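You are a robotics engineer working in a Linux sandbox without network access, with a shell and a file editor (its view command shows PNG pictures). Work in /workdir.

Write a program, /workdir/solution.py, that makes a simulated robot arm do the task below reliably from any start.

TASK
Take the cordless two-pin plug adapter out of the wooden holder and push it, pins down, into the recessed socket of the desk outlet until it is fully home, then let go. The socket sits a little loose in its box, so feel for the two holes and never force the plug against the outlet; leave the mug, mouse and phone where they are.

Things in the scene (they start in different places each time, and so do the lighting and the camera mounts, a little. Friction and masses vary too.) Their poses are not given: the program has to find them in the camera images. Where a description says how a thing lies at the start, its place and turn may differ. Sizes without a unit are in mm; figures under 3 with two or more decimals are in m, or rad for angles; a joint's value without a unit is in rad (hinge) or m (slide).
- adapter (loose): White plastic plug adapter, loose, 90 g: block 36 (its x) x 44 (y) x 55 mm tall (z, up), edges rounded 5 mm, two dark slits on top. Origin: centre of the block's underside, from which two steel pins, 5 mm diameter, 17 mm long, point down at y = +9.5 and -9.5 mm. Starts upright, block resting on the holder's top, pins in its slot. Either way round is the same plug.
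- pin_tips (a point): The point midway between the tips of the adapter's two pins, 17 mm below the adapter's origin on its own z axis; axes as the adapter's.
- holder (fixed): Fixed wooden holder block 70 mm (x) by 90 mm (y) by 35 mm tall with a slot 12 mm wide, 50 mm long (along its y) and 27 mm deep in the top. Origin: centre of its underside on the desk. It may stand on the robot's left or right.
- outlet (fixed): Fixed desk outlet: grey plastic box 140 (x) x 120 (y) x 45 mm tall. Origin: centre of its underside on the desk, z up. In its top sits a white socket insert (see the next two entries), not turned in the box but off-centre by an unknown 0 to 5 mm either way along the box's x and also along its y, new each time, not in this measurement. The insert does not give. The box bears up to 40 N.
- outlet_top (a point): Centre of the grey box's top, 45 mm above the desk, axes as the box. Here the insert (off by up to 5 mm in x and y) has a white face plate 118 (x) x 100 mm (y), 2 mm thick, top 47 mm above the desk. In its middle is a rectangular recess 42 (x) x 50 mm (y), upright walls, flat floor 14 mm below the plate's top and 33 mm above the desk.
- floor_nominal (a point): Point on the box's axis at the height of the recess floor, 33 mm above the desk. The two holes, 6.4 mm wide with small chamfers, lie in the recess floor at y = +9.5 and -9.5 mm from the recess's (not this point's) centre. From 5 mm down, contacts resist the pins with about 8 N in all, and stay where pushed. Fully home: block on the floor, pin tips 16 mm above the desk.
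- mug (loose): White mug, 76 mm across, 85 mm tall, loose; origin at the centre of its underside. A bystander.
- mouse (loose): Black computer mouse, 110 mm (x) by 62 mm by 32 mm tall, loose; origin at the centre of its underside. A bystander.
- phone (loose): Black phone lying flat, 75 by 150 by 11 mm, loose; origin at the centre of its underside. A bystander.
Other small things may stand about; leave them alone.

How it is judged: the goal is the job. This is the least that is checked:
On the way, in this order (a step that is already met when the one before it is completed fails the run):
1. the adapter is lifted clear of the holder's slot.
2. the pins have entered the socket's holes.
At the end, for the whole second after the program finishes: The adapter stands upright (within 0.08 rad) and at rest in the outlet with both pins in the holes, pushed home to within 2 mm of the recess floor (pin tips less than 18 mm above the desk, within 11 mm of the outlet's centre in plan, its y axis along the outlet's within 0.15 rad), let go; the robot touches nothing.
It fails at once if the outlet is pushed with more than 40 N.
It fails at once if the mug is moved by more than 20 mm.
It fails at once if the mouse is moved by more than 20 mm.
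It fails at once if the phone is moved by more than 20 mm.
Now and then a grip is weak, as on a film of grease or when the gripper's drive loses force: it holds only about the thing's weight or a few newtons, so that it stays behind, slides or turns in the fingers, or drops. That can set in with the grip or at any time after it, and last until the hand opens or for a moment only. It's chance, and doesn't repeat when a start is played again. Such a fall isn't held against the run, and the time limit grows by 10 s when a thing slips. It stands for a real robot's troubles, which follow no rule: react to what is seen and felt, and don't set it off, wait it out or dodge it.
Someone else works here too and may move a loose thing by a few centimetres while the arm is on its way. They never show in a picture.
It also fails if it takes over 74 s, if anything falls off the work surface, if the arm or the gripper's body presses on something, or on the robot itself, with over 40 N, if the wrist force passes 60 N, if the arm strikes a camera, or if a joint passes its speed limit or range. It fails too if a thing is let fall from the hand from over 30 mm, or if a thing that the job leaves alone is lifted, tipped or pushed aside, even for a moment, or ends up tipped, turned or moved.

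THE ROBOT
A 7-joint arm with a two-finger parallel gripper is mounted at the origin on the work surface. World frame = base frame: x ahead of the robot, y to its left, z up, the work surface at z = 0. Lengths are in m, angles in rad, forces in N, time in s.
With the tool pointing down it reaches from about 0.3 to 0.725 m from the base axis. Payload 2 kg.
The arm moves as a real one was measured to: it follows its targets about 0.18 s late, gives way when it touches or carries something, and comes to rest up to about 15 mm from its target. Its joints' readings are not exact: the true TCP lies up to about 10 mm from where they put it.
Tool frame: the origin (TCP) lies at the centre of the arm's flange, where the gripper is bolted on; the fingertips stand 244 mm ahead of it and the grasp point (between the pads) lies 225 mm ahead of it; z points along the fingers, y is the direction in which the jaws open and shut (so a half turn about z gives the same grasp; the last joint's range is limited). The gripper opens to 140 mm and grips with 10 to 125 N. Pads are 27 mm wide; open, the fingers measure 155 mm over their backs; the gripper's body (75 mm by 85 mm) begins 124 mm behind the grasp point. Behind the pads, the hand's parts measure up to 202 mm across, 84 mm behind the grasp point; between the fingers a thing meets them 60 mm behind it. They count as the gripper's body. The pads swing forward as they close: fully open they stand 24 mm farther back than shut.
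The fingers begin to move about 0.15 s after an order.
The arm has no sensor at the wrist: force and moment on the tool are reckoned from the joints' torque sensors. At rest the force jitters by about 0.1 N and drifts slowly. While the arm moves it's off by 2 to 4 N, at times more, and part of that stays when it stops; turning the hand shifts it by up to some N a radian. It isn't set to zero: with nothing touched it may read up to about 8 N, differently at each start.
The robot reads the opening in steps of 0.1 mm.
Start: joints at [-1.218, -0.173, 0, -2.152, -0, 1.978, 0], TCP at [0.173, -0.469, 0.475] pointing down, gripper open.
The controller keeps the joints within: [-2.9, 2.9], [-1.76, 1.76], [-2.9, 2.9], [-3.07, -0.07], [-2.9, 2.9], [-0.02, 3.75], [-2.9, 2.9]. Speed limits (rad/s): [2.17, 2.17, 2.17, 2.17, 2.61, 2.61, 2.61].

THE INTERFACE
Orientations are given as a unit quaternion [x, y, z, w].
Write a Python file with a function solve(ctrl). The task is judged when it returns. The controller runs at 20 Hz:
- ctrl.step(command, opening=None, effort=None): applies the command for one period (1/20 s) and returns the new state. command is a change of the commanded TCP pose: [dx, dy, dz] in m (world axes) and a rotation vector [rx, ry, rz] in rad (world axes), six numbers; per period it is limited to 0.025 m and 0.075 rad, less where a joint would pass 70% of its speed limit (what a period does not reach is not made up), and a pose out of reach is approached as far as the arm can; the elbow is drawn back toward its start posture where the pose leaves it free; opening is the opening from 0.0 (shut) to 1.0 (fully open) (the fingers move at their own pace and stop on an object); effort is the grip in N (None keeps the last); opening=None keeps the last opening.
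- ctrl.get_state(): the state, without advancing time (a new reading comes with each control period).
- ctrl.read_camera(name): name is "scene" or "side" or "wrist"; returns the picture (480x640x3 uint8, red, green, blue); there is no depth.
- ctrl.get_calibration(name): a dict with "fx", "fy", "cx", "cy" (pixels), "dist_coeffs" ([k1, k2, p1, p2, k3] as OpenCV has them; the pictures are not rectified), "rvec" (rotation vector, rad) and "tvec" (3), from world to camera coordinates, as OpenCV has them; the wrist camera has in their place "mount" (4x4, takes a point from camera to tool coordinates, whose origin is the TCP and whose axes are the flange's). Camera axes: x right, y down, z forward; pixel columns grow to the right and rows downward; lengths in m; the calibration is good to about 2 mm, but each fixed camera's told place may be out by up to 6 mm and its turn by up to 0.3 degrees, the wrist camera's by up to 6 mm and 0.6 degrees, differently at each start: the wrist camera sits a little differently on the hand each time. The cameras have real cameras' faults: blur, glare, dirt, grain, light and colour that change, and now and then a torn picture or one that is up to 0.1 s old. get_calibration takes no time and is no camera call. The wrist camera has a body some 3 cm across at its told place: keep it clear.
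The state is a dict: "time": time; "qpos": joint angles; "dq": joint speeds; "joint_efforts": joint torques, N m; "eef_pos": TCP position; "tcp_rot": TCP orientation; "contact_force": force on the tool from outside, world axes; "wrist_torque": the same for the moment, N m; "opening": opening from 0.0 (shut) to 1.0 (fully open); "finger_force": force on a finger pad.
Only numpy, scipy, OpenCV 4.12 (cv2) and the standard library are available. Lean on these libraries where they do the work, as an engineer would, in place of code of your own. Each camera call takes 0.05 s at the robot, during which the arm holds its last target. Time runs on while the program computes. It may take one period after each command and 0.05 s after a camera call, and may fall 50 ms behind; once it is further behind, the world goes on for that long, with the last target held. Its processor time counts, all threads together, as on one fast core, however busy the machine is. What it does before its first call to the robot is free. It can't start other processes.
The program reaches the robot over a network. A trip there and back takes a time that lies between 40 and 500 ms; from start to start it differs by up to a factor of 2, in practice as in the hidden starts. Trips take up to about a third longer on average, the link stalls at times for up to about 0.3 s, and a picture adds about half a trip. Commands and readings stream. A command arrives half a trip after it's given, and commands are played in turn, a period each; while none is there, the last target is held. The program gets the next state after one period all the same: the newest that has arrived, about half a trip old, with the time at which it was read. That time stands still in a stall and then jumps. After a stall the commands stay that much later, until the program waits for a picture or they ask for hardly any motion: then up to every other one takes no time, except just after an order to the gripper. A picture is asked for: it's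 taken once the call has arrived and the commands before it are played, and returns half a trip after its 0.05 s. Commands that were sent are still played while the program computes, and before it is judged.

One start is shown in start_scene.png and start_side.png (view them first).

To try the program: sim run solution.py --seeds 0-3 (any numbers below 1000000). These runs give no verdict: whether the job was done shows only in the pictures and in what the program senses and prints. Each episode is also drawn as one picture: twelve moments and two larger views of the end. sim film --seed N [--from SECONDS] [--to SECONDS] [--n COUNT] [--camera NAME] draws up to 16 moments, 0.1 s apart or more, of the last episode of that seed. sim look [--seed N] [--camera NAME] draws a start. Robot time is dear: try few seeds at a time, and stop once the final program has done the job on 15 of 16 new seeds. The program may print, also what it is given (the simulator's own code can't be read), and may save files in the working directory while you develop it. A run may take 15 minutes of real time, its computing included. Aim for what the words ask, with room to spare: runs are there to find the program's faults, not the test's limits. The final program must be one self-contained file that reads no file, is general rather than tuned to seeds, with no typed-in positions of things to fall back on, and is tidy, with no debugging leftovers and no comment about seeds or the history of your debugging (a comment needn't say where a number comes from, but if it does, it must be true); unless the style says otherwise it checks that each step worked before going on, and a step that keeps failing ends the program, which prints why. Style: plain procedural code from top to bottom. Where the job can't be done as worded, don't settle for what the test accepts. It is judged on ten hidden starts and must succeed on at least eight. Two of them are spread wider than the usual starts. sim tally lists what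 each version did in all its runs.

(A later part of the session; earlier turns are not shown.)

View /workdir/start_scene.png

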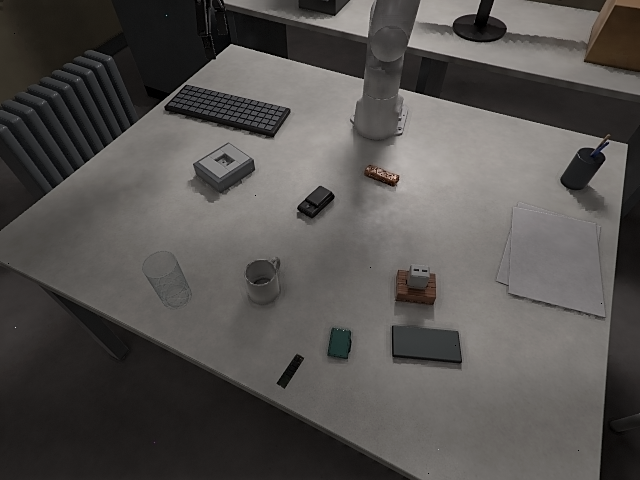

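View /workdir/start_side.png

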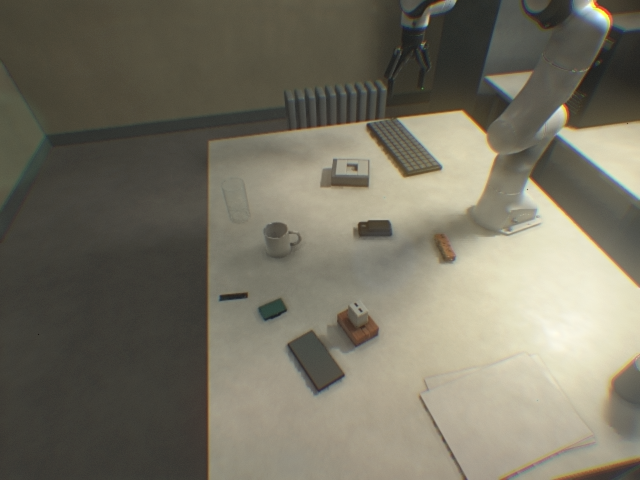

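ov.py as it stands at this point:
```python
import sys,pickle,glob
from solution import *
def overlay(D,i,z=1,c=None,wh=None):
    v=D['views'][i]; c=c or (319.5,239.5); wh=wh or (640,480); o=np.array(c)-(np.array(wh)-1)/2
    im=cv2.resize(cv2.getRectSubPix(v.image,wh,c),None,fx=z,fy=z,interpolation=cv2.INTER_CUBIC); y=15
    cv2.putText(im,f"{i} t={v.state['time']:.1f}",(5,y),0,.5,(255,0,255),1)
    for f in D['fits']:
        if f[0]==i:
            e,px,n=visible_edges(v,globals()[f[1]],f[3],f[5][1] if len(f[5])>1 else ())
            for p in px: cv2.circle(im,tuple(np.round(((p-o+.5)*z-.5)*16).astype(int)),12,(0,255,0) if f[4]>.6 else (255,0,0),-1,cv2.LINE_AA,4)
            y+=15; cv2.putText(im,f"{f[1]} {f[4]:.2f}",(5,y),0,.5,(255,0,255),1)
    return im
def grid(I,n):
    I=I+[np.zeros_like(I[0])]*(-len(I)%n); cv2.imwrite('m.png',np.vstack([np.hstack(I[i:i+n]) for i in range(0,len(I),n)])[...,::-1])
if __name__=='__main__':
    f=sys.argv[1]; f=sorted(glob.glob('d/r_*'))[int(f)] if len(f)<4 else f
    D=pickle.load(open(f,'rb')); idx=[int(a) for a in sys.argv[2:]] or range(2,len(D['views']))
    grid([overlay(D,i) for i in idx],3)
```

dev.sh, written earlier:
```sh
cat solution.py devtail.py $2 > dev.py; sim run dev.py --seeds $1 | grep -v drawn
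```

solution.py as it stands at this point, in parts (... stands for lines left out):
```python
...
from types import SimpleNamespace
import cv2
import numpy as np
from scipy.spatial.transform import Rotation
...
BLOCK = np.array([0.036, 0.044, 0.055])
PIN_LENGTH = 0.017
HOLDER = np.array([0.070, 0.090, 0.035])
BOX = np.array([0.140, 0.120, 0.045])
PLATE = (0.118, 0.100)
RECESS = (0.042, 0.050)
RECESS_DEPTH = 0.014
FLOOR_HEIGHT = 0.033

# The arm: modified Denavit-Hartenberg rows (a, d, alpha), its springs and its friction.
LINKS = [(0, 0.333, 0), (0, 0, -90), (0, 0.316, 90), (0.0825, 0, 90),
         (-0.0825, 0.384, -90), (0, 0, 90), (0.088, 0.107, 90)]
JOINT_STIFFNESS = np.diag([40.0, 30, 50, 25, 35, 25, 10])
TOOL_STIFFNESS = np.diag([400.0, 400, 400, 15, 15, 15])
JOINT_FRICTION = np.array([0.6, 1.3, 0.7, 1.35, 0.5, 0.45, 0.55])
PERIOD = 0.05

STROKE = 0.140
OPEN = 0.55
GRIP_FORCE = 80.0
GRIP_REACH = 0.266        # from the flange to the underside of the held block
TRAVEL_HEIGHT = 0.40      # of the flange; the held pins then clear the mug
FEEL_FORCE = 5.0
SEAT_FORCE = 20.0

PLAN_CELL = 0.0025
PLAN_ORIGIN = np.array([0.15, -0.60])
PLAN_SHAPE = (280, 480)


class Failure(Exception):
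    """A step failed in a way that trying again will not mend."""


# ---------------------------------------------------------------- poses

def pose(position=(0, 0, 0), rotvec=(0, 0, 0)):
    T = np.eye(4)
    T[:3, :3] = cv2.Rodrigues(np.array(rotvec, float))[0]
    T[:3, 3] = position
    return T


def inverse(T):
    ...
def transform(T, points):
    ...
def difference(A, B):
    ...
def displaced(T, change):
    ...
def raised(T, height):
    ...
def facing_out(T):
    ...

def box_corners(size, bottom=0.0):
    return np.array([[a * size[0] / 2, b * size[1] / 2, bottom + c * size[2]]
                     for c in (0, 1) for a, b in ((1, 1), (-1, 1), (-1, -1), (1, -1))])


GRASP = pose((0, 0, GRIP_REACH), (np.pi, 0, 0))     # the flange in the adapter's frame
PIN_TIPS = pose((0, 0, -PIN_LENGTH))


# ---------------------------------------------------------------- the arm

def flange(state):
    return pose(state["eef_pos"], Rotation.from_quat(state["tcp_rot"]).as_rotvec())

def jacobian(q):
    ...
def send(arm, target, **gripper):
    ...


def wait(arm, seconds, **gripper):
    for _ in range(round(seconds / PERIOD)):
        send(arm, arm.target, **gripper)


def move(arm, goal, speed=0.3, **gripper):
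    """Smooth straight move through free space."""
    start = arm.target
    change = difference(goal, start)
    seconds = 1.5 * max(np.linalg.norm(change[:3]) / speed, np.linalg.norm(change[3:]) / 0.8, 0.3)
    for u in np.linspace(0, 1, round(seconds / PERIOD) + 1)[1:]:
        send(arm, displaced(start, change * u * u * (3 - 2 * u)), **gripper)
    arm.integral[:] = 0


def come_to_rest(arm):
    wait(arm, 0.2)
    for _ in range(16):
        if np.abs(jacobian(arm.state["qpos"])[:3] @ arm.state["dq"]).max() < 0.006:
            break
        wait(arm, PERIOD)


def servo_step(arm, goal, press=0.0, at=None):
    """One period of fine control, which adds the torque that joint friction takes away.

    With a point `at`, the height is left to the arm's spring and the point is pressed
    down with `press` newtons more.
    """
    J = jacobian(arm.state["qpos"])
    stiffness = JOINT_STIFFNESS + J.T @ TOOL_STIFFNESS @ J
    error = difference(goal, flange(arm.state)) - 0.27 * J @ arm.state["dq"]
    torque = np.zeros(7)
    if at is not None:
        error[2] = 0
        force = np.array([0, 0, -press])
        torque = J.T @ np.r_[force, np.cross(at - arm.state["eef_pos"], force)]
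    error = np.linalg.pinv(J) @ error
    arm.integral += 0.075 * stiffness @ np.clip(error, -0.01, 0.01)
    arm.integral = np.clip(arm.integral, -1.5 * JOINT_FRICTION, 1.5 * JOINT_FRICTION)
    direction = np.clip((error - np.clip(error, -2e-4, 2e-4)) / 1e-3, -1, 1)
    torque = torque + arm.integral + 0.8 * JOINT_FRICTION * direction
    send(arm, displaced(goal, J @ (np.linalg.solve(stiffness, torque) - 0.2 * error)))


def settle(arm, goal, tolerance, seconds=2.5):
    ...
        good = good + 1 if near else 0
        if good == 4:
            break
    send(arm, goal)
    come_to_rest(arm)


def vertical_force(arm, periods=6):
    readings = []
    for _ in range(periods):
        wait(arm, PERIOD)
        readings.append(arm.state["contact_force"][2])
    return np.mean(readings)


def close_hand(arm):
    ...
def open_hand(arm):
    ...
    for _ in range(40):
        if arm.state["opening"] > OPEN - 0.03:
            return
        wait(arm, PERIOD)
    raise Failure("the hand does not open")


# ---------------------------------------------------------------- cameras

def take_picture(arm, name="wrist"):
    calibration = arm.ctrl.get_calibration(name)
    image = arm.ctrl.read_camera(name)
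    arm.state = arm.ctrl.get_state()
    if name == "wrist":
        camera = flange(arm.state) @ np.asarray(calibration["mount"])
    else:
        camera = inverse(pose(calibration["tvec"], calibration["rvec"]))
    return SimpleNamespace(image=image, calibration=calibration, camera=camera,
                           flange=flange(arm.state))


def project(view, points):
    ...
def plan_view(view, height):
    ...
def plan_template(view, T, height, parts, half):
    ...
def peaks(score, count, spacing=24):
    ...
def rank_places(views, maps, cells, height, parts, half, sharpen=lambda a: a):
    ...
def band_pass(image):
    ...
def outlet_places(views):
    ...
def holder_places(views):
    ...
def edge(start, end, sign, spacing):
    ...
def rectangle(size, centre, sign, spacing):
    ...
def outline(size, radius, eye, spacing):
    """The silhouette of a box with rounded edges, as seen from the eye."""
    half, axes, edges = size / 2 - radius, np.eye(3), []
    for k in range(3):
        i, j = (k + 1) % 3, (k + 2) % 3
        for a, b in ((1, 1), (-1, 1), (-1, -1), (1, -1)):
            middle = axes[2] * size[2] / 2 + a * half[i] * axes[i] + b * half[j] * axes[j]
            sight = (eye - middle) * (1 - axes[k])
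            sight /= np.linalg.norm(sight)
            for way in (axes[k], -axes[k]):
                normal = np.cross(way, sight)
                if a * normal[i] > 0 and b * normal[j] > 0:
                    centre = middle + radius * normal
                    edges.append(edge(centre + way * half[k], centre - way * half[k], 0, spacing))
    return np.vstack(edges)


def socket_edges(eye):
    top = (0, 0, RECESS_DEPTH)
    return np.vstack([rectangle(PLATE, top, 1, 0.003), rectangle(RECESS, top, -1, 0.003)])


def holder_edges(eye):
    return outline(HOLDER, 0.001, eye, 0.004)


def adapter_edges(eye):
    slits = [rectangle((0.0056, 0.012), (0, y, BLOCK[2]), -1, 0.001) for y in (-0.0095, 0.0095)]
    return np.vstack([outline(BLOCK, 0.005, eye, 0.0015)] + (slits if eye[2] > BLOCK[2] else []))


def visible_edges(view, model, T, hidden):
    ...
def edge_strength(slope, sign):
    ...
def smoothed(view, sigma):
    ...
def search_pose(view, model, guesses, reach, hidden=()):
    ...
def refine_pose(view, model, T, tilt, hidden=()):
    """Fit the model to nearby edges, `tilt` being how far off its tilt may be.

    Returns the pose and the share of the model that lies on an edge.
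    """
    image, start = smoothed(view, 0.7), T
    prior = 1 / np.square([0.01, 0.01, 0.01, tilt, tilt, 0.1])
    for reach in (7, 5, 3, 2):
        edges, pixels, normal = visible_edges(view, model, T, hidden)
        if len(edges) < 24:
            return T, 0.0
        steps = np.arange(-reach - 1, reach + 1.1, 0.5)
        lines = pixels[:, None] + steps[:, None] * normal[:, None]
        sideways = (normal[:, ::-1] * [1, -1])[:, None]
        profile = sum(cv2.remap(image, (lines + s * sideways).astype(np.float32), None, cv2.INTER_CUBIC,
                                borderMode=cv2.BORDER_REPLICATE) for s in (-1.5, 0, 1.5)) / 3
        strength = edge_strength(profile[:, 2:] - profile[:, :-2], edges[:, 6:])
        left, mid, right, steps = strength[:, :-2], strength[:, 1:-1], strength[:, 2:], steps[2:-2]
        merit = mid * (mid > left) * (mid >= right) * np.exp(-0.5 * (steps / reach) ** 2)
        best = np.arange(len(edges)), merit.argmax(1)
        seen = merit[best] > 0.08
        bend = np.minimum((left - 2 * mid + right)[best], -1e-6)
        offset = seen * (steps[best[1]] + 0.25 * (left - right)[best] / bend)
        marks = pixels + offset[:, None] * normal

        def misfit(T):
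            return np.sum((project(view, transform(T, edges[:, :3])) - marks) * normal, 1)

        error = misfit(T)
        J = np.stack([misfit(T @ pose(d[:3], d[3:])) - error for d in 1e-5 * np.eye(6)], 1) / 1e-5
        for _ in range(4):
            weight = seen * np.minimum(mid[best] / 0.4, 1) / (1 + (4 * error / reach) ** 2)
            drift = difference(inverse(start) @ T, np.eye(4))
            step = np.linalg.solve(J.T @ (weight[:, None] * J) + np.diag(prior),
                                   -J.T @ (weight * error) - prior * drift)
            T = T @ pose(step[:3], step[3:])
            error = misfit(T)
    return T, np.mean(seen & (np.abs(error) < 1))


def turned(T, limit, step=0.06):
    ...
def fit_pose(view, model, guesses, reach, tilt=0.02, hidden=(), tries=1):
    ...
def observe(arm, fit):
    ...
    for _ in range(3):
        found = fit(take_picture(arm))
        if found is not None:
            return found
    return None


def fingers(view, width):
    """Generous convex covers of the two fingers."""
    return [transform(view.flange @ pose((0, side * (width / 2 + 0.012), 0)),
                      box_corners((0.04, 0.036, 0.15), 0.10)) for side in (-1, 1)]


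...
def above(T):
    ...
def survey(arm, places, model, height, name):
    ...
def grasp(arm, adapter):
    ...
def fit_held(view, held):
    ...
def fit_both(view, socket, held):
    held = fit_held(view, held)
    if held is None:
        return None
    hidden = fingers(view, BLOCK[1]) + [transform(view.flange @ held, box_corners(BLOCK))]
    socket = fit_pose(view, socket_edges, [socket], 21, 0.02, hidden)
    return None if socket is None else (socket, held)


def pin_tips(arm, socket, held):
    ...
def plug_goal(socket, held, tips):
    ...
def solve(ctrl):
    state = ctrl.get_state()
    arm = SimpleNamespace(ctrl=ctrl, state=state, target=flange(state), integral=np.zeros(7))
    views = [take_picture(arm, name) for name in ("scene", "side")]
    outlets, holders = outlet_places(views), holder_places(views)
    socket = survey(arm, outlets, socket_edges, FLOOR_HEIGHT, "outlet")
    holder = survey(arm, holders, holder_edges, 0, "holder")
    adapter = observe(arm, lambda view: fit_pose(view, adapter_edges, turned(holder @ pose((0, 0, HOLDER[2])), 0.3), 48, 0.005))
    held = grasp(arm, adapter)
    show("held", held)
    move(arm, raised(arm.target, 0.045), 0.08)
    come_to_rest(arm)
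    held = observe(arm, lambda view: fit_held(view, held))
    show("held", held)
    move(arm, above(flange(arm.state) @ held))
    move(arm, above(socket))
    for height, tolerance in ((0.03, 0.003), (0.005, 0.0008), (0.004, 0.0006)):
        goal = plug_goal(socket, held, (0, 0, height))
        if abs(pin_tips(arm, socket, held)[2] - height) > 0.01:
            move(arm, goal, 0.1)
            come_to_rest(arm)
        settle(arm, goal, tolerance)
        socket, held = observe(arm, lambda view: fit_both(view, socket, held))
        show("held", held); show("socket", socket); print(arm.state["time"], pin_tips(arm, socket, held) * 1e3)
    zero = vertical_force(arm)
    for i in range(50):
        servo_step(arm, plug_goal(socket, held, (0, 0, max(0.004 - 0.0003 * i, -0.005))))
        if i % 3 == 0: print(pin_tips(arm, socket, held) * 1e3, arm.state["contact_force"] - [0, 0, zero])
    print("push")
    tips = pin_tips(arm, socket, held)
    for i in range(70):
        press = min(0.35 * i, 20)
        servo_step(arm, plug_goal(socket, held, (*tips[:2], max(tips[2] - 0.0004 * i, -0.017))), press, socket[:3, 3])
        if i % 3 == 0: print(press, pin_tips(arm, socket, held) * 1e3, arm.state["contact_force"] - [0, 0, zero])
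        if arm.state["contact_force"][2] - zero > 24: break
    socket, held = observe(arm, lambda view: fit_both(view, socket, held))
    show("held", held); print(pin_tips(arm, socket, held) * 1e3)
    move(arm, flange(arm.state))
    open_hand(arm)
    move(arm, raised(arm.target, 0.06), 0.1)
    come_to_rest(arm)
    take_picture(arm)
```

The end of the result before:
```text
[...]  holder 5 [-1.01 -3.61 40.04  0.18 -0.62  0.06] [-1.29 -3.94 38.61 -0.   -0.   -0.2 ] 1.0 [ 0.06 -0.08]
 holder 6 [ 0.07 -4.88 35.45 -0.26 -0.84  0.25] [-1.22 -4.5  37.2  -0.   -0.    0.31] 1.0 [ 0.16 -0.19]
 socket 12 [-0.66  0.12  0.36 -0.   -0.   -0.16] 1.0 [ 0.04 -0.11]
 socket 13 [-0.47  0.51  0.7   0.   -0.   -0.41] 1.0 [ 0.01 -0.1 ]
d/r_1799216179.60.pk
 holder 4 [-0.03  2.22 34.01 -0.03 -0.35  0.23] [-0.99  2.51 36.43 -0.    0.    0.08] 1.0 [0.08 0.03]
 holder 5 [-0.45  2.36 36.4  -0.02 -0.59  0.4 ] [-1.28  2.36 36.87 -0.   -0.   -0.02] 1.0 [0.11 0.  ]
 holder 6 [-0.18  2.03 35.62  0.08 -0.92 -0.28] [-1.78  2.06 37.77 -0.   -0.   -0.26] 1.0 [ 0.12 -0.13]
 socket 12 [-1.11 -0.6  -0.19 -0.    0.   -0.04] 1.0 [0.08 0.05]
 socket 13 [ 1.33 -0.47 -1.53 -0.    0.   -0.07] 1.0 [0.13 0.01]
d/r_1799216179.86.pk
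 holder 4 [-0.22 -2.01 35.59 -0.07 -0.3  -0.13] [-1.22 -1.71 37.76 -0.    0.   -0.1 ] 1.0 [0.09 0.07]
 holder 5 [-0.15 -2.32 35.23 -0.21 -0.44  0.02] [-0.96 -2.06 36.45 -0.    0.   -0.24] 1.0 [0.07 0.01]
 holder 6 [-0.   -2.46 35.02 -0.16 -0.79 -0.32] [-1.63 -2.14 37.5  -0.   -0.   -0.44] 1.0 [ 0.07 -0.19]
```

```bash
cd /workdir; python3 - <<'E'
s=open('solution.py').read()
def rep(a,b):
    global s
    assert s.count(a)==1,a
    s=s.replace(a,b)
rep('''    """The silhouette of a box with rounded edges, as seen from the eye."""''','''    """The silhouette, from the eye, of a box whose edges are rounded in two facets each."""''')
rep('''                    centre = middle + radius * normal
''','''                    angle = np.pi / 4 * np.round(np.arctan2(normal[j], normal[i]) * 4 / np.pi)
                    centre = middle + radius * (np.cos(angle) * axes[i] + np.sin(angle) * axes[j])
''')
rep("rectangle((0.0056, 0.012)","rectangle((0.006, 0.012)")
rep("outline(HOLDER, 0.001,","outline(HOLDER, 0.002,")
rep('''        for _ in range(4):
            weight = seen * np.minimum(mid[best] / 0.4, 1) / (1 + (4 * error / reach) ** 2)
''','''        # Shading shifts the outline of a rounded body; sharp edges of known sign count more.
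        trust = seen * np.minimum(mid[best] / 0.4, 1) * np.where(edges[:, 6] == 0, 0.2, 2)
        for _ in range(4):
            weight = trust / (1 + (4 * error / reach) ** 2)
''')
open('solution.py','w').write(s)
E
cat > re.py.txt <<'E'
E
rm re.py.txt; cat > replay.py <<'E'
from ov import *
np.set_printoptions(suppress=True,linewidth=200,precision=2)
def six(T): return np.r_[T[:3,3]*1000,Rotation.from_matrix(T[:3,:3]).as_euler('xyz',degrees=True)]
for f in sorted(glob.glob('d/r_*')):
    D=pickle.load(open(f,'rb')); F=D['fits']; print(f); held=inverse(GRASP)
    H=[x for x in F if x[1]=='holder_edges'][0][3]
    for i in (4,5,6):
        v=D['views'][i]; A=[x for x in F if x[0]==i][0][3]
        H=fit_pose(v,holder_edges,[H],15,.01,[transform(A,box_corners(BLOCK))])
        A,q=refine_pose(v,adapter_edges,A,.02); print(i,six(inverse(H)@A),q)
    if len(D['views'])<13: continue
    for i in range(7,13):
        v=D['views'][i]; A,q=refine_pose(v,adapter_edges,v.flange@held,.015); A,q=refine_pose(v,adapter_edges,A,.015);h=inverse(v.flange)@A; print(i,six(h),round(q,2),end=' ')
        if i==11: h11=h
        Sk=[x for x in F if x[0]==i and x[1]=='socket_edges']
        print(six(inverse(Sk[0][3])@v.flange@h11@PIN_TIPS) if i==12 else '')
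E
python3 replay.py
```

```text
d/r_1799216100.06.pk
4 [-5.37  4.95 35.61 -0.56 -0.76  0.03] 0.9622641509433962
5 [-0.36  4.87 35.02 -0.45 -0.83  0.06] 0.8915094339622641
6 [-0.27  4.88 35.22 -0.36 -0.8   0.04] 0.9198113207547169
7 [  -3.06    0.41  264.91 -179.55   -0.36   -0.53] 0.8 
8 [  -3.09    0.46  265.07 -179.59   -0.45   -0.54] 0.83 
9 [  -3.08    0.49  265.46 -179.66   -0.69   -0.42] 0.77 
10 [  -3.13    0.38  265.38 -179.55   -0.7    -0.51] 0.79 
11 [  -3.13    0.39  265.39 -179.56   -0.7    -0.49] 0.76 
12 [  -2.72    0.76  265.32 -180.     -0.3     0.  ] 0.73 [ -0.55  -0.15 -17.93   0.25   0.37   0.2 ]
d/r_1799216179.46.pk
4 [-0.41 -4.19 36.8  -0.17 -0.83 -0.18] 0.9198113207547169
5 [-0.56 -3.31 37.53  0.71 -0.87  0.13] 0.8726415094339622
6 [ 0.04 -5.27 35.26 -0.85 -0.78 -0.05] 0.9811320754716981
7 [ -1.02  -0.49 265.26 179.52  -0.17  -0.3 ] 0.86 
8 [ -1.08  -0.4  265.35 179.44  -0.25  -0.27] 0.87 
9 [ -1.02  -0.84 265.01 179.82  -0.01  -0.44] 0.76 
10 [ -1.19  -0.83 265.1  179.82  -0.23  -0.46] 0.76 
11 [ -1.22  -0.88 265.06 179.86  -0.24  -0.5 ] 0.78 
12 [ -1.23  -0.57 265.17 179.54  -0.39  -0.23] 0.83 [ -0.58   0.37 -16.88   0.19  -0.06   0.09]
d/r_1799216179.60.pk
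4 [-0.04  2.19 34.37 -0.32 -0.5   0.  ] 0.9386792452830188
5 [-0.21  2.12 35.02 -0.34 -0.59 -0.09] 0.8632075471698113
6 [-0.14  1.93 35.37 -0.32 -0.78 -0.32] 0.9198113207547169
7 [  -0.06   -0.7   265.54 -179.97    0.35    0.35] 0.67 
8 [  -0.17   -0.97  265.5  -179.69    0.26    0.24] 0.83 
9 [  1.39   0.44 266.48 178.99   1.35   1.13] 0.75 
10 [ -0.02  -0.13 266.24 179.54   0.01   0.85] 0.71 
11 [ -0.05  -0.   266.23 179.4   -0.02   0.93] 0.73 
12 [  0.26   0.14 266.46 179.25   0.13   0.72] 0.76 [ -0.28  -1.06 -17.9   -0.37  -0.49  -0.42]
d/r_1799216179.86.pk
4 [-0.15 -2.14 35.15 -0.44 -0.37 -0.18] 0.8915094339622641
5 [-0.   -2.49 34.48 -0.56 -0.38 -0.36] 0.9150943396226415
6 [ 0.05 -2.55 35.17 -0.57 -0.67 -0.56] 0.8679245283018868
```

```bash
cd /workdir; python3 - <<'E'
s=open('solution.py').read()
def rep(a,b):
    global s
    assert s.count(a)==1,a
    s=s.replace(a,b)
rep('''class Failure(Exception):
    """A step failed in a way that trying again will not mend."""
''','''class Failure(Exception):
    """A step failed in a way that trying again will not mend."""


class Setback(Exception):
    """A step failed; the adapter has to be let go, found and gripped afresh."""
''')
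rep("TRAVEL_HEIGHT = 0.40 ","TRAVEL_HEIGHT = 0.41 ")
a=s.index("def move(arm"); b=s.index("def come_to_rest")
s=s[:a]+'''def move(arm, goal, speed=0.3, stop=None, **gripper):
    """Smooth straight move of the fingertips. Halts and returns False once stop() holds."""
    start = arm.target @ FINGERTIPS
    change = difference(goal @ FINGERTIPS, start)
    seconds = 1.5 * max(np.linalg.norm(change[:3]) / speed, np.linalg.norm(change[3:]) / 0.9, 0.3)
    arm.integral[:] = 0
    for u in np.linspace(0, 1, round(seconds / PERIOD) + 1)[1:]:
        send(arm, displaced(start, change * u * u * (3 - 2 * u)) @ inverse(FINGERTIPS), **gripper)
        if stop is not None and stop():
            return False
    return True


def approach(arm, goal):
    """Slow move that backs off if the hand meets something."""
    start, force = arm.target, arm.state["contact_force"]
    if not move(arm, goal, 0.1, lambda: np.linalg.norm(arm.state["contact_force"] - force) > 14):
        move(arm, start, 0.1)
        return False
    come_to_rest(arm)
    return True


'''+s[b:]
rep("PIN_TIPS = pose((0, 0, -PIN_LENGTH))","PIN_TIPS = pose((0, 0, -PIN_LENGTH))\nFINGERTIPS = pose((0, 0, 0.244))")
a=s.index("def servo_step"); b=s.index("def vertical_force")
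s=s[:a]+'''def spring_offset(J, torque):
    """How far the target must lead the flange for the arm's springs to give this torque."""
    return J @ np.linalg.solve(JOINT_STIFFNESS + J.T @ TOOL_STIFFNESS @ J, torque)


def servo_step(arm, goal, press=0.0, at=None):
    """One period of fine control, which adds the torque that joint friction takes away.

    With a point `at`, the height is left to the arm's spring and the point is pressed
    down with `press` newtons more.
    """
    J = jacobian(arm.state["qpos"])
    error = difference(goal, flange(arm.state)) - LAG * J @ arm.state["dq"]
    torque = np.zeros(7)
    if at is not None:
        error[2] = 0
        force = np.array([0, 0, -press])
        torque = J.T @ np.r_[force, np.cross(at - arm.state["eef_pos"], force)]
    angles = np.linalg.pinv(J) @ error
    arm.integral += 0.075 * (JOINT_STIFFNESS + J.T @ TOOL_STIFFNESS @ J) @ np.clip(angles, -0.01, 0.01)
    arm.integral = np.clip(arm.integral, -1.5 * JOINT_FRICTION, 1.5 * JOINT_FRICTION)
    direction = np.clip((angles - np.clip(angles, -2e-4, 2e-4)) / 1e-3, -1, 1)
    torque = torque + arm.integral + 0.8 * JOINT_FRICTION * direction
    send(arm, displaced(goal, spring_offset(J, torque) - 0.2 * error))


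def settle(arm, goal, tolerance):
    """Bring the fingertips to within about the tolerance of where the goal puts them, and stop."""
    good = 0
    for _ in range(40):
        servo_step(arm, goal)
        error = difference(goal @ FINGERTIPS, flange(arm.state) @ FINGERTIPS)
        near = np.linalg.norm(error * [1, 1, 0.5, 0.05, 0.05, 0.03]) < tolerance
        good = good + 1 if near else 0
        if good == 3:
            break
    send(arm, displaced(goal, spring_offset(jacobian(arm.state["qpos"]), arm.integral)))
    come_to_rest(arm)


'''+s[b:]
rep("JOINT_FRICTION = np.array([0.6, 1.3, 0.7, 1.35, 0.5, 0.45, 0.55])\n","JOINT_FRICTION = np.array([0.5, 1.3, 0.6, 1.35, 0.5, 0.45, 0.55])\nLAG = 0.27                # from a command to the reading of its effect\n")
a=s.index("def vertical_force"); b=s.index("# ---------------------------------------------------------------- cameras")
s=s[:a]+'''def width_held(arm):
    return arm.state["opening"] * STROKE


def hand_empty(arm):
    return width_held(arm) < BLOCK[0] - 0.008


def grip_weak(arm):
    return arm.state["finger_force"] < 0.5 * GRIP_FORCE


def close_hand(arm):
    wait(arm, 0.5, opening=0.0, effort=GRIP_FORCE)
    for _ in range(15):
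        before = arm.state["opening"]
        wait(arm, 0.15)
        if before < OPEN - 0.03 and abs(arm.state["opening"] - before) < 0.002:
            return
    raise Setback("the hand does not close")


def let_go(arm):
    """Take the load off the arm, open the hand and draw it up."""
    come_to_rest(arm)
    move(arm, flange(arm.state))
    wait(arm, 0.3, opening=OPEN)
    for _ in range(40):
        if arm.state["opening"] > OPEN - 0.03:
            break
        wait(arm, PERIOD)
    else:
        raise Failure("the hand does not open")
    tips = (arm.target @ FINGERTIPS)[2, 3]
    move(arm, raised(arm.target, max(0, 0.125 - tips)), 0.12)
    come_to_rest(arm)


'''+s[b:]
a=s.index("def fingers(view")
s=s[:a]+'''def fingers(view):
    """Generous convex covers of the two fingers."""
    return [transform(view.flange @ pose((0, side * (view.opening / 2 + 0.012), 0)),
                      box_corners((0.04, 0.036, 0.15), 0.10)) for side in (-1, 1)]


def fit_socket(view, socket, adapter):
    hidden = fingers(view) + [transform(adapter, box_corners(BLOCK))]
    return fit_pose(view, socket_edges, [socket], 24, 0.02, hidden)


def fit_held(view, held):
    """The adapter's pose in the hand: near where it was, or else slid or turned on the pads."""
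    adapter = fit_pose(view, adapter_edges, [view.flange @ held], 21, 0.015)
    if adapter is None:
        pads = pose((0, 0, 0.232))
        guesses = [view.flange @ pads @ pose((0, 0, slide), (0, turn, 0)) @ inverse(pads) @ held
                   for slide in (-0.012, 0, 0.012, 0.024) for turn in np.arange(-0.6, 0.61, 0.15)]
        adapter = fit_pose(view, adapter_edges, guesses, 30, 0.1, tries=4)
    return None if adapter is None else inverse(view.flange) @ adapter


def fit_standing(view, guess):
    """The adapter on its pins near the guess, upright or leaning."""
    adapter = fit_pose(view, adapter_edges, turned(guess, 0.3), 60, 0.01, tries=2)
    if adapter is None:
        guesses = [T @ pose((0, 0, lift), (roll, pitch, 0)) for T in turned(guess, 0.4, 0.2)
                   for lift in (0, 0.015) for roll in (-0.25, 0, 0.25) for pitch in (-0.25, 0, 0.25)]
        adapter = fit_pose(view, adapter_edges, guesses, 60, 0.1, tries=5)
    return adapter


# ---------------------------------------------------------------- steps of the job

def above(T):
    """The flange pointing straight down at travel height over an upright thing."""
    yaw = np.arctan2(T[1, 0], T[0, 0])
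    return pose((*T[:2, 3], TRAVEL_HEIGHT - GRIP_REACH), (0, 0, yaw)) @ GRASP


def survey(arm, places, model, height, name):
    """Visit the likely places in turn until the wrist camera confirms the thing."""
    for place in places[:3]:
        move(arm, above(place), opening=OPEN)
        come_to_rest(arm)
        for limit, tries in ((0.18, 2), (np.pi / 2, 4)):
            guesses = turned(raised(place, height), limit)
            found = observe(arm, lambda view: fit_pose(view, model, guesses, 42, 0.02, fingers(view), tries))
            if found is not None:
                return facing_out(found)
    raise Failure(f"the {name} was not found")


def grasp(arm, adapter, held):
    """Grip the adapter so that it lies at about `held` in the hand; returns how it does lie."""
    for back, tolerance in ((0.05, 0.004), (0.0, 0.0015)):
        goal = adapter @ inverse(held) @ pose((0, 0, -back))
        if not approach(arm, goal):
            raise Setback("the hand met something on its way to the adapter")
        settle(arm, goal, tolerance)
        adapter = observe(arm, lambda view: fit_pose(view, adapter_edges, turned(adapter, 0.12), 72, 0.01))
        if adapter is None:
            raise Setback("the adapter is no longer where it was")
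    if np.linalg.norm(difference(adapter, flange(arm.state) @ held)[:3]) > 0.004:
        settle(arm, adapter @ inverse(held), 0.0015)
    close_hand(arm)
    held = look_in_hand(arm, held)
    if grip_weak(arm):
        raise Setback("the grip is weak")
    return held


def look_in_hand(arm, held):
    held = None if hand_empty(arm) else observe(arm, lambda view: fit_held(view, held))
    if held is None:
        raise Setback("the adapter is not in the hand")
    return held


def lift(arm, held):
    """Lift the pins clear, and put the adapter back if the grip does not hold."""
    start = arm.target
    move(arm, raised(start, 0.04), 0.08, lambda: grip_weak(arm))
    come_to_rest(arm)
    now = look_in_hand(arm, held)
    slip = difference(now, held)
    if grip_weak(arm) or np.linalg.norm(slip[:3]) > 0.005 or np.linalg.norm(slip[3:]) > 0.1:
        back = start @ held @ inverse(now)
        settle(arm, pose((*(back - flange(arm.state))[:2, 3], 0)) @ flange(arm.state), 0.002)
        approach(arm, back)
        raise Setback("the adapter slipped as it was lifted")
    return now


def carry(arm, socket, held):
    here = flange(arm.state)
    for goal in (raised(arm.target, TRAVEL_HEIGHT - here[2, 3]), plug_goal(socket, held, (0, 0, 0.095))):
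        if not move(arm, goal, stop=lambda: hand_empty(arm)):
            raise Setback("the adapter fell out of the hand")
    come_to_rest(arm)


def pin_tips(arm, socket, held):
    """Where the pin tips are, in the socket's frame."""
    return (inverse(socket) @ flange(arm.state) @ held @ PIN_TIPS)[:3, 3]


def plug_goal(socket, held, tips):
    """The flange pose that puts the pin tips there, the adapter square to the socket."""
    return socket @ pose(tips) @ inverse(held @ PIN_TIPS)


def in_holes(tips):
    return tips[2] < -0.003 and np.linalg.norm(tips[:2]) < 0.004


def look_at_both(arm, socket, held):
    """The socket, and the adapter in the hand, from one picture."""
    def fit(view):
        now = fit_held(view, held)
        seen = None if now is None else fit_socket(view, socket, view.flange @ now)
        return None if seen is None else (seen, now)

    found = None if hand_empty(arm) else observe(arm, fit)
    if found is None:
        look_in_hand(arm, held)
        return socket, held
    return found


def feel_for_holes(arm, socket, held):
    """Lower the pins; if they stop on the floor, slide them round a spiral under a light load."""
    height = pin_tips(arm, socket, held)[2]
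    for k in range(round((height + 0.005) / 0.0003) + 12):
        servo_step(arm, plug_goal(socket, held, (0, 0, max(height - 0.0003 * k, -0.005))))
        if in_holes(pin_tips(arm, socket, held)) or hand_empty(arm):
            return
    for k in range(130):
        radius, angle = 0.001 + 0.003 * k / 130, 0.17 * k
        goal = plug_goal(socket, held, (radius * np.cos(angle), radius * np.sin(angle), -0.005))
        servo_step(arm, goal, FEEL_FORCE, socket[:3, 3])
        if in_holes(pin_tips(arm, socket, held)) or hand_empty(arm):
            return


def enter_holes(arm, socket, held):
    """From above the outlet, bring the pins into the mouths of the holes."""
    socket, held = look_at_both(arm, socket, held)
    for _ in range(3):
        approach(arm, plug_goal(socket, held, (0, 0, 0.009)))
        settle(arm, plug_goal(socket, held, (0, 0, 0.005)), 0.001)
        socket, held = look_at_both(arm, socket, held)
        if np.linalg.norm(pin_tips(arm, socket, held)[:2]) > 0.002:
            settle(arm, plug_goal(socket, held, (0, 0, 0.004)), 0.001)
        feel_for_holes(arm, socket, held)
        send(arm, plug_goal(socket, held, pin_tips(arm, socket, held) - [0, 0, 0.004]))
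        come_to_rest(arm)
        socket, held = look_at_both(arm, socket, held)
        if in_holes(pin_tips(arm, socket, held) - [0, 0, 0.0005]):
            return socket, held
    raise Failure("the pins do not find the holes")


def push_home(arm, socket, held):
    """Press with a slowly rising force until the block stops firmly on the floor."""
    if grip_weak(arm):
        raise Setback("the grip is too weak to push with")
    zero, start = arm.state["contact_force"][2], pin_tips(arm, socket, held)
    forces = []
    for k in range(75):
        tips = (*start[:2], max(start[2] - 0.0005 * k, -PIN_LENGTH))
        servo_step(arm, plug_goal(socket, held, tips), min(0.4 * k, SEAT_FORCE + 2), socket[:3, 3])
        forces.append(arm.state["contact_force"][2] - zero)
        slid = pin_tips(arm, socket, held)[2] < -PIN_LENGTH - 0.005
        if slid or grip_weak(arm) or np.mean(forces[-3:]) > SEAT_FORCE:
            break
    firm = np.mean(forces[-3:]) > 0.7 * SEAT_FORCE and not slid
    depth = pin_tips(arm, socket, held)[2]
    send(arm, flange(arm.state))
    if not firm or depth > -PIN_LENGTH + 0.003:
        raise Setback("the push did not end on the floor of the recess")


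def find_adapter(arm, socket, holder):
    """Look for the adapter in the holder or the outlet, whichever is under the hand."""
    stands = [holder @ pose((0, 0, HOLDER[2])), socket]
    stand = min(stands, key=lambda T: np.linalg.norm(T[:2, 3] - arm.target[:2, 3]))

    def fit(view):
        adapter = fit_standing(view, stand)
        if adapter is None:
            return None
        seen = fit_socket(view, socket, adapter) if stand is socket else None
        return socket if seen is None else seen, adapter

    found = observe(arm, fit)
    if found is None:
        raise Failure("the adapter was not found")
    return found


def plug_in(arm):
    views = [take_picture(arm, name) for name in ("scene", "side")]
    socket = survey(arm, outlet_places(views), socket_edges, FLOOR_HEIGHT, "outlet")
    holder = survey(arm, holder_places(views), holder_edges, 0, "holder")
    pushed = False
    for _ in range(6):
        socket, adapter = find_adapter(arm, socket, holder)
        tips = (inverse(socket) @ adapter @ PIN_TIPS)[:3, 3]
        if pushed and in_holes(tips) and tips[2] < -PIN_LENGTH + 0.002:
            return
        pushed = False
        try:
            held = grasp(arm, adapter, inverse(GRASP))
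            if in_holes(tips):
                socket, held = look_at_both(arm, socket, held)
            else:
                held = lift(arm, held)
                carry(arm, socket, held)
                socket, held = enter_holes(arm, socket, held)
            push_home(arm, socket, held)
            pushed = True
        except Setback as setback:
            print(f"Trying again: {setback}.")
        let_go(arm)
    raise Failure("the adapter is not home after several tries")


def solve(ctrl):
    state = ctrl.get_state()
    arm = SimpleNamespace(ctrl=ctrl, state=state, target=flange(state), integral=np.zeros(7))
    try:
        plug_in(arm)
        print("The adapter is home.")
    except Failure as failure:
        print(f"Stopped: {failure}.")
'''
rep("flange=flange(arm.state))","flange=flange(arm.state), opening=width_held(arm))")
open('solution.py','w').write(s)
E
cat >> devtail.py <<'E'

def _wrap(n):
    f=globals()[n]
    def g(arm,*a,**k):
        t0=arm.state['time']
        try: r=f(arm,*a,**k)
        except BaseException as e:
            print(f"{t0:5.1f}-{arm.state['time']:5.1f} {n} !{e} ff={arm.state['finger_force']:.0f} w={width_held(arm)*1e3:.1f}"); raise
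        x=''
        if n in('grasp','lift'): x=_six(r)
        if n=='survey': x=_six(r)
        if n=='look_at_both': x=f"held {_six(r[1])} tips {pin_tips(arm,*r)*1e3}"
        if n in('feel_for_holes','push_home'): x=f"tips {pin_tips(arm,*a)*1e3} F {arm.state['contact_force']}"
        if n=='find_adapter': x=f"in socket {_six(inverse(r[0])@r[1])}"
        print(f"{t0:5.1f}-{arm.state['time']:5.1f} {n} {x}"); return r
    globals()[n]=g
for _n in('survey','grasp','lift','carry','look_at_both','feel_for_holes','push_home','find_adapter'): _wrap(_n)
E
mkdir -p old; mv d/r_* old; sh dev.sh 12-17
```

```text
seed 12: ran (34.54 s, 1.76 s of it while the program computed)
  peaks (forces smoothed over 0.04 s; joint_speed as a share of its limit): {'wrist_N': 21.64, 'joint_speed': 0.29}
  printed:
    d/r_1799216519.52251.pk
      0.3-  5.9 survey [428.86 302.9   41.01  -0.3   -1.71 -22.39]
      5.9-  9.5 survey [ 560.6  -172.05    7.84   -0.32    0.01  -18.53]
      9.5-  9.7 find_adapter in socket [ 302.69 -394.51  -10.18   -0.46    1.2     3.7 ]
      9.7- 15.2 grasp [ -1.06   1.83 266.29 179.65   0.05   0.15]
     15.2- 16.5 lift [ -1.01   1.84 266.31 179.64   0.09   0.15]
     16.5- 20.0 carry 
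     20.0- 20.2 look_at_both held [  0.7    2.47 266.66 179.1    1.62   0.41] tips [-2.15 -6.65 91.85]
     23.5- 23.7 look_at_both held [ -0.34   2.17 266.41 179.41   0.67   0.34] tips [ 1.78 -1.4   4.35]
     25.3- 26.8 feel_for_holes tips [-0.17 -0.05 -3.42] F [ 0.84  2.7  -2.7 ]
     27.0- 27.2 look_at_both held [ -0.84   1.99 266.45 179.58   0.13   0.26] tips [ 0.05 -1.02 -4.93]
     27.2- 30.4 push_home tips [ -0.79  -1.04 -17.43] F [-0.09  5.06 20.09]
     32.8- 33.0 find_adapter in socket [ 0.08 -0.26 -0.78  0.19  0.36  0.15]
    The adapter is home.
    shares 2s0.93 2s0.92 3h0.90 3h0.90 4a0.94 4a0.95 5a0.95 6a0.88 7a0.77 8a0.80 9a0.80 9s1.00 10a0.62 10s0.98 11a0.78 11s1.00 12a0.83 12a0.83 12s0.89
seed 13: ran (29.87 s, 1.75 s of it while the program computed)
  peaks (forces smoothed over 0.04 s; joint_speed as a share of its limit): {'wrist_N': 22.31, 'joint_speed': 0.33}
  printed:
    d/r_1799216519.52687.pk
      0.2-  4.9 survey [588.4  126.28  40.02  -0.24  -1.15 -28.86]
      4.9-  7.2 survey [ 512.01 -108.57    5.49   -0.05   -0.06  -13.8 ]
      7.2-  7.4 find_adapter in socket [  46.82 -243.94   -1.47    0.77    0.89   15.17]
      7.4- 12.1 grasp [ -1.37  -2.23 266.74 179.62   0.57   0.16]
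     12.1- 13.3 lift [ -1.37  -2.24 266.73 179.63   0.57   0.16]
     13.3- 15.7 carry 
     15.7- 16.0 look_at_both held [ -1.29  -2.17 267.09 179.65   0.42   0.25] tips [-3.76  0.65 91.85]
     18.9- 19.1 look_at_both held [ -1.34  -1.85 267.23 179.34   0.31   0.37] tips [ 1.7  -1.08  3.66]
     21.1- 22.6 feel_for_holes tips [-0.37 -0.69 -3.4 ] F [-0.32  5.17  1.02]
     22.8- 23.1 look_at_both held [ -1.38  -1.68 267.16 179.16   0.31   0.45] tips [-0.02 -1.37 -5.42]
     23.1- 25.9 push_home tips [ -0.72  -1.32 -17.99] F [-0.78  5.79 22.84]
     28.3- 28.4 find_adapter in socket [-0.07 -0.37 -1.5  -0.25  0.71  0.3 ]
    The adapter is home.
    shares 2s1.00 2s1.00 3h0.92 3h0.92 4a0.97 4a0.97 5a0.89 6a0.87 7a0.82 8a0.90 9a0.79 9s1.00 10a0.83 10s0.97 11a0.82 11s0.99 12a0.80 12a0.80 12s0.98
seed 14: ran (32.69 s, 1.83 s of it while the program computed)
  peaks (forces smoothed over 0.04 s; joint_speed as a share of its limit): {'wrist_N': 20.14, 'joint_speed': 0.25}
  printed:
    d/r_1799216519.52325.pk
      0.3-  5.5 survey [540.81 240.43  38.42  -0.85  -0.87  12.17]
      5.5-  8.6 survey [ 667.32 -144.34    5.64   -0.31    0.15   20.41]
      8.6-  8.8 find_adapter in socket [  42.34 -399.     -5.16   -0.16    1.07    8.16]
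      8.8- 13.5 grasp [ -2.31  -0.28 266.82 179.72   0.26   0.59]
     13.5- 14.7 lift [ -2.31  -0.25 266.85 179.71   0.25   0.63]
     14.7- 17.7 carry 
     17.7- 18.1 look_at_both held [ -1.1    0.19 267.26 179.41   1.3    0.79] tips [ 2.53  2.99 92.32]
     21.8- 22.2 look_at_both held [ -2.12  -0.17 267.   179.74   0.37   0.59] tips [ 0.25 -4.06  5.19]
     23.5- 25.1 feel_for_holes tips [-0.27  0.27 -3.21] F [ 2.3   2.6  -1.82]
     25.4- 25.7 look_at_both held [ -2.18  -0.24 267.03 179.81   0.29   0.56] tips [-0.48 -0.25 -5.34]
     25.7- 28.4 push_home tips [ -0.79  -0.07 -18.05] F [ 3.37  3.   18.94]
     31.0- 31.1 find_adapter in socket [-0.41 -0.2  -0.51  0.01  0.27 -1.03]
    The adapter is home.
    shares 2s0.99 2s0.99 3h0.84 3h0.86 4a0.92 4a0.91 5a0.92 6a0.95 7a0.90 8a0.91 9a0.73 9s0.98 10a0.86 10s1.00 11a0.84 11s0.99 12a0.81 12a0.81 12s0.98
seed 15: ran (35.48 s, 1.61 s of it while the program computed)
  peaks (forces smoothed over 0.04 s; joint_speed as a share of its limit): {'wrist_N': 21.71, 'joint_speed': 0.31}
  printed:
    d/r_1799216519.52251.pk
      0.2-  3.4 survey [ 509.91 -337.88   41.77   -0.99   -0.61   -9.1 ]
      3.4-  7.2 survey [599.22 114.34   7.87  -0.26  -0.28 -26.48]
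      7.2-  7.4 find_adapter in socket [ 16.44 465.41   8.51   0.62   0.1  -17.21]
      7.4- 13.8 grasp [ -0.62   7.11 266.09 179.34   0.13   0.36]
     13.8- 15.0 lift [ -0.59   7.33 266.09 179.11   0.15   0.46]
     15.0- 18.3 carry 
     18.3- 18.5 look_at_both held [  1.03   7.58 266.81 178.87   1.54   0.52] tips [-1.75 -0.85 92.12]
     21.4- 21.5 look_at_both held [  0.04   7.32 266.48 179.09   0.66   0.47] tips [-1.22 -2.97  4.7 ]
     23.0- 28.6 feel_for_holes tips [-0.42 -0.69 -4.62] F [ 1.31 -0.74  3.4 ]
     28.9- 29.0 look_at_both held [ -0.46   7.29 266.46 179.12   0.15   0.46] tips [-0.04 -1.42 -7.8 ]
     29.0- 31.7 push_home tips [ -0.52  -1.1  -18.14] F [-3.48  1.33 24.24]
     33.8- 34.0 find_adapter in socket [-0.75  0.57  0.24  0.86  0.86 -0.3 ]
    The adapter is home.
    shares 2s0.96 2s0.96 3h0.91 3h0.91 4a0.80 4a0.80 5a0.92 6a0.81 7a0.77 8a0.77 9a0.67 9s1.00 10a0.75 10s0.98 11a0.80 11s0.99 12a0.83 12a0.84 12s1.00
seed 16: ran (31.75 s, 1.6 s of it while the program computed)
  peaks (forces smoothed over 0.04 s; joint_speed as a share of its limit): {'wrist_N': 20.18, 'joint_speed': 0.28}
  printed:
    d/r_1799216566.48264.pk
      0.2-  5.5 survey [470.2  307.62  40.01  -0.55  -1.21  19.99]
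      5.5-  9.5 survey [ 606.22 -218.74    7.21   -0.26    0.01   -9.07]
      9.5-  9.7 find_adapter in socket [ -53.7  -544.2    -3.07   -0.82    1.04  -29.1 ]
      9.7- 15.2 grasp [ -1.33   1.57 266.17 179.98   0.16   0.43]
     15.2- 16.3 lift [  -1.36    1.53  266.13 -179.98    0.14    0.4 ]
     16.3- 20.0 carry 
     20.0- 20.2 look_at_both held [ -1.15   1.72 266.29 179.9    0.26   0.4 ] tips [-6.87  1.05 92.75]
     22.9- 23.1 look_at_both held [ -1.27   1.63 266.01 179.97   0.26   0.39] tips [ 0.34 -1.71  4.35]
     23.1- 24.6 feel_for_holes tips [ 0.22 -0.11 -3.03] F [2.32 3.38 0.86]
     24.9- 25.1 look_at_both held [  -1.23    1.56  266.01 -179.98    0.31    0.37] tips [-0.18 -0.57 -4.72]
     25.1- 28.0 push_home tips [ -0.49  -0.48 -17.85] F [ 4.83  4.05 22.66]
     30.1- 30.3 find_adapter in socket [ 0.26 -0.45 -1.22  0.01  0.08 -0.93]
    The adapter is home.
    shares 2s1.00 2s1.00 3h0.88 3h0.88 4a0.93 4a0.93 5a0.90 6a0.87 7a0.87 8a0.88 9a0.83 9s1.00 10a0.89 10s1.00 11a0.90 11s1.00 12a0.89 12a0.87 12s1.00
seed 17: ran (29.38 s, 1.26 s of it while the program computed)
  peaks (forces smoothed over 0.04 s; joint_speed as a share of its limit): {'wrist_N': 19.48, 'joint_speed': 0.28}
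  printed:
    d/r_1799216570.98608.pk
      0.3-  4.0 survey [ 550.16 -181.33   41.16   -0.71   -0.23    5.89]
      4.0-  7.0 survey [689.04 171.38   7.74  -0.06  -0.12  -8.38]
      7.0-  7.1 find_adapter in socket [172.46 335.09   4.89   0.07  -0.05 -14.2 ]
      7.1- 12.7 grasp [  -2.37    1.47  266.01 -179.78    0.11    0.36]
     12.7- 13.9 lift [  -2.41    1.36  265.95 -179.68    0.09    0.34]
     13.9- 16.6 carry 
     16.6- 16.8 look_at_both held [  -2.36    1.22  266.48 -179.55   -0.25    0.59] tips [ 0.72 -6.89 92.31]
     19.8- 19.9 look_at_both held [  -2.47    1.13  266.33 -179.49   -0.26    0.43] tips [-1.11 -2.91  4.36]
     20.9- 22.4 feel_for_holes tips [ 0.19 -0.72 -3.53] F [ 2.08 -0.8  -1.51]
     22.8- 23.0 look_at_both held [  -2.45    1.1   266.2  -179.45   -0.17    0.38] tips [-0.24  0.54 -5.44]
     23.0- 25.6 push_home tips [ -0.61   0.8  -18.45] F [ 2.82 -0.28 19.19]
     27.8- 27.9 find_adapter in socket [-0.76  0.62 -0.56  0.41  0.88  0.28]
    The adapter is home.
    shares 2s0.99 2s0.99 3h0.90 3h0.90 4a0.96 4a0.96 5a0.96 6a0.98 7a0.83 8a0.84 9a0.80 9s1.00 10a0.72 10s1.00 11a0.69 11s0.98 12a0.92 12a0.89 12s1.00
6 run
```

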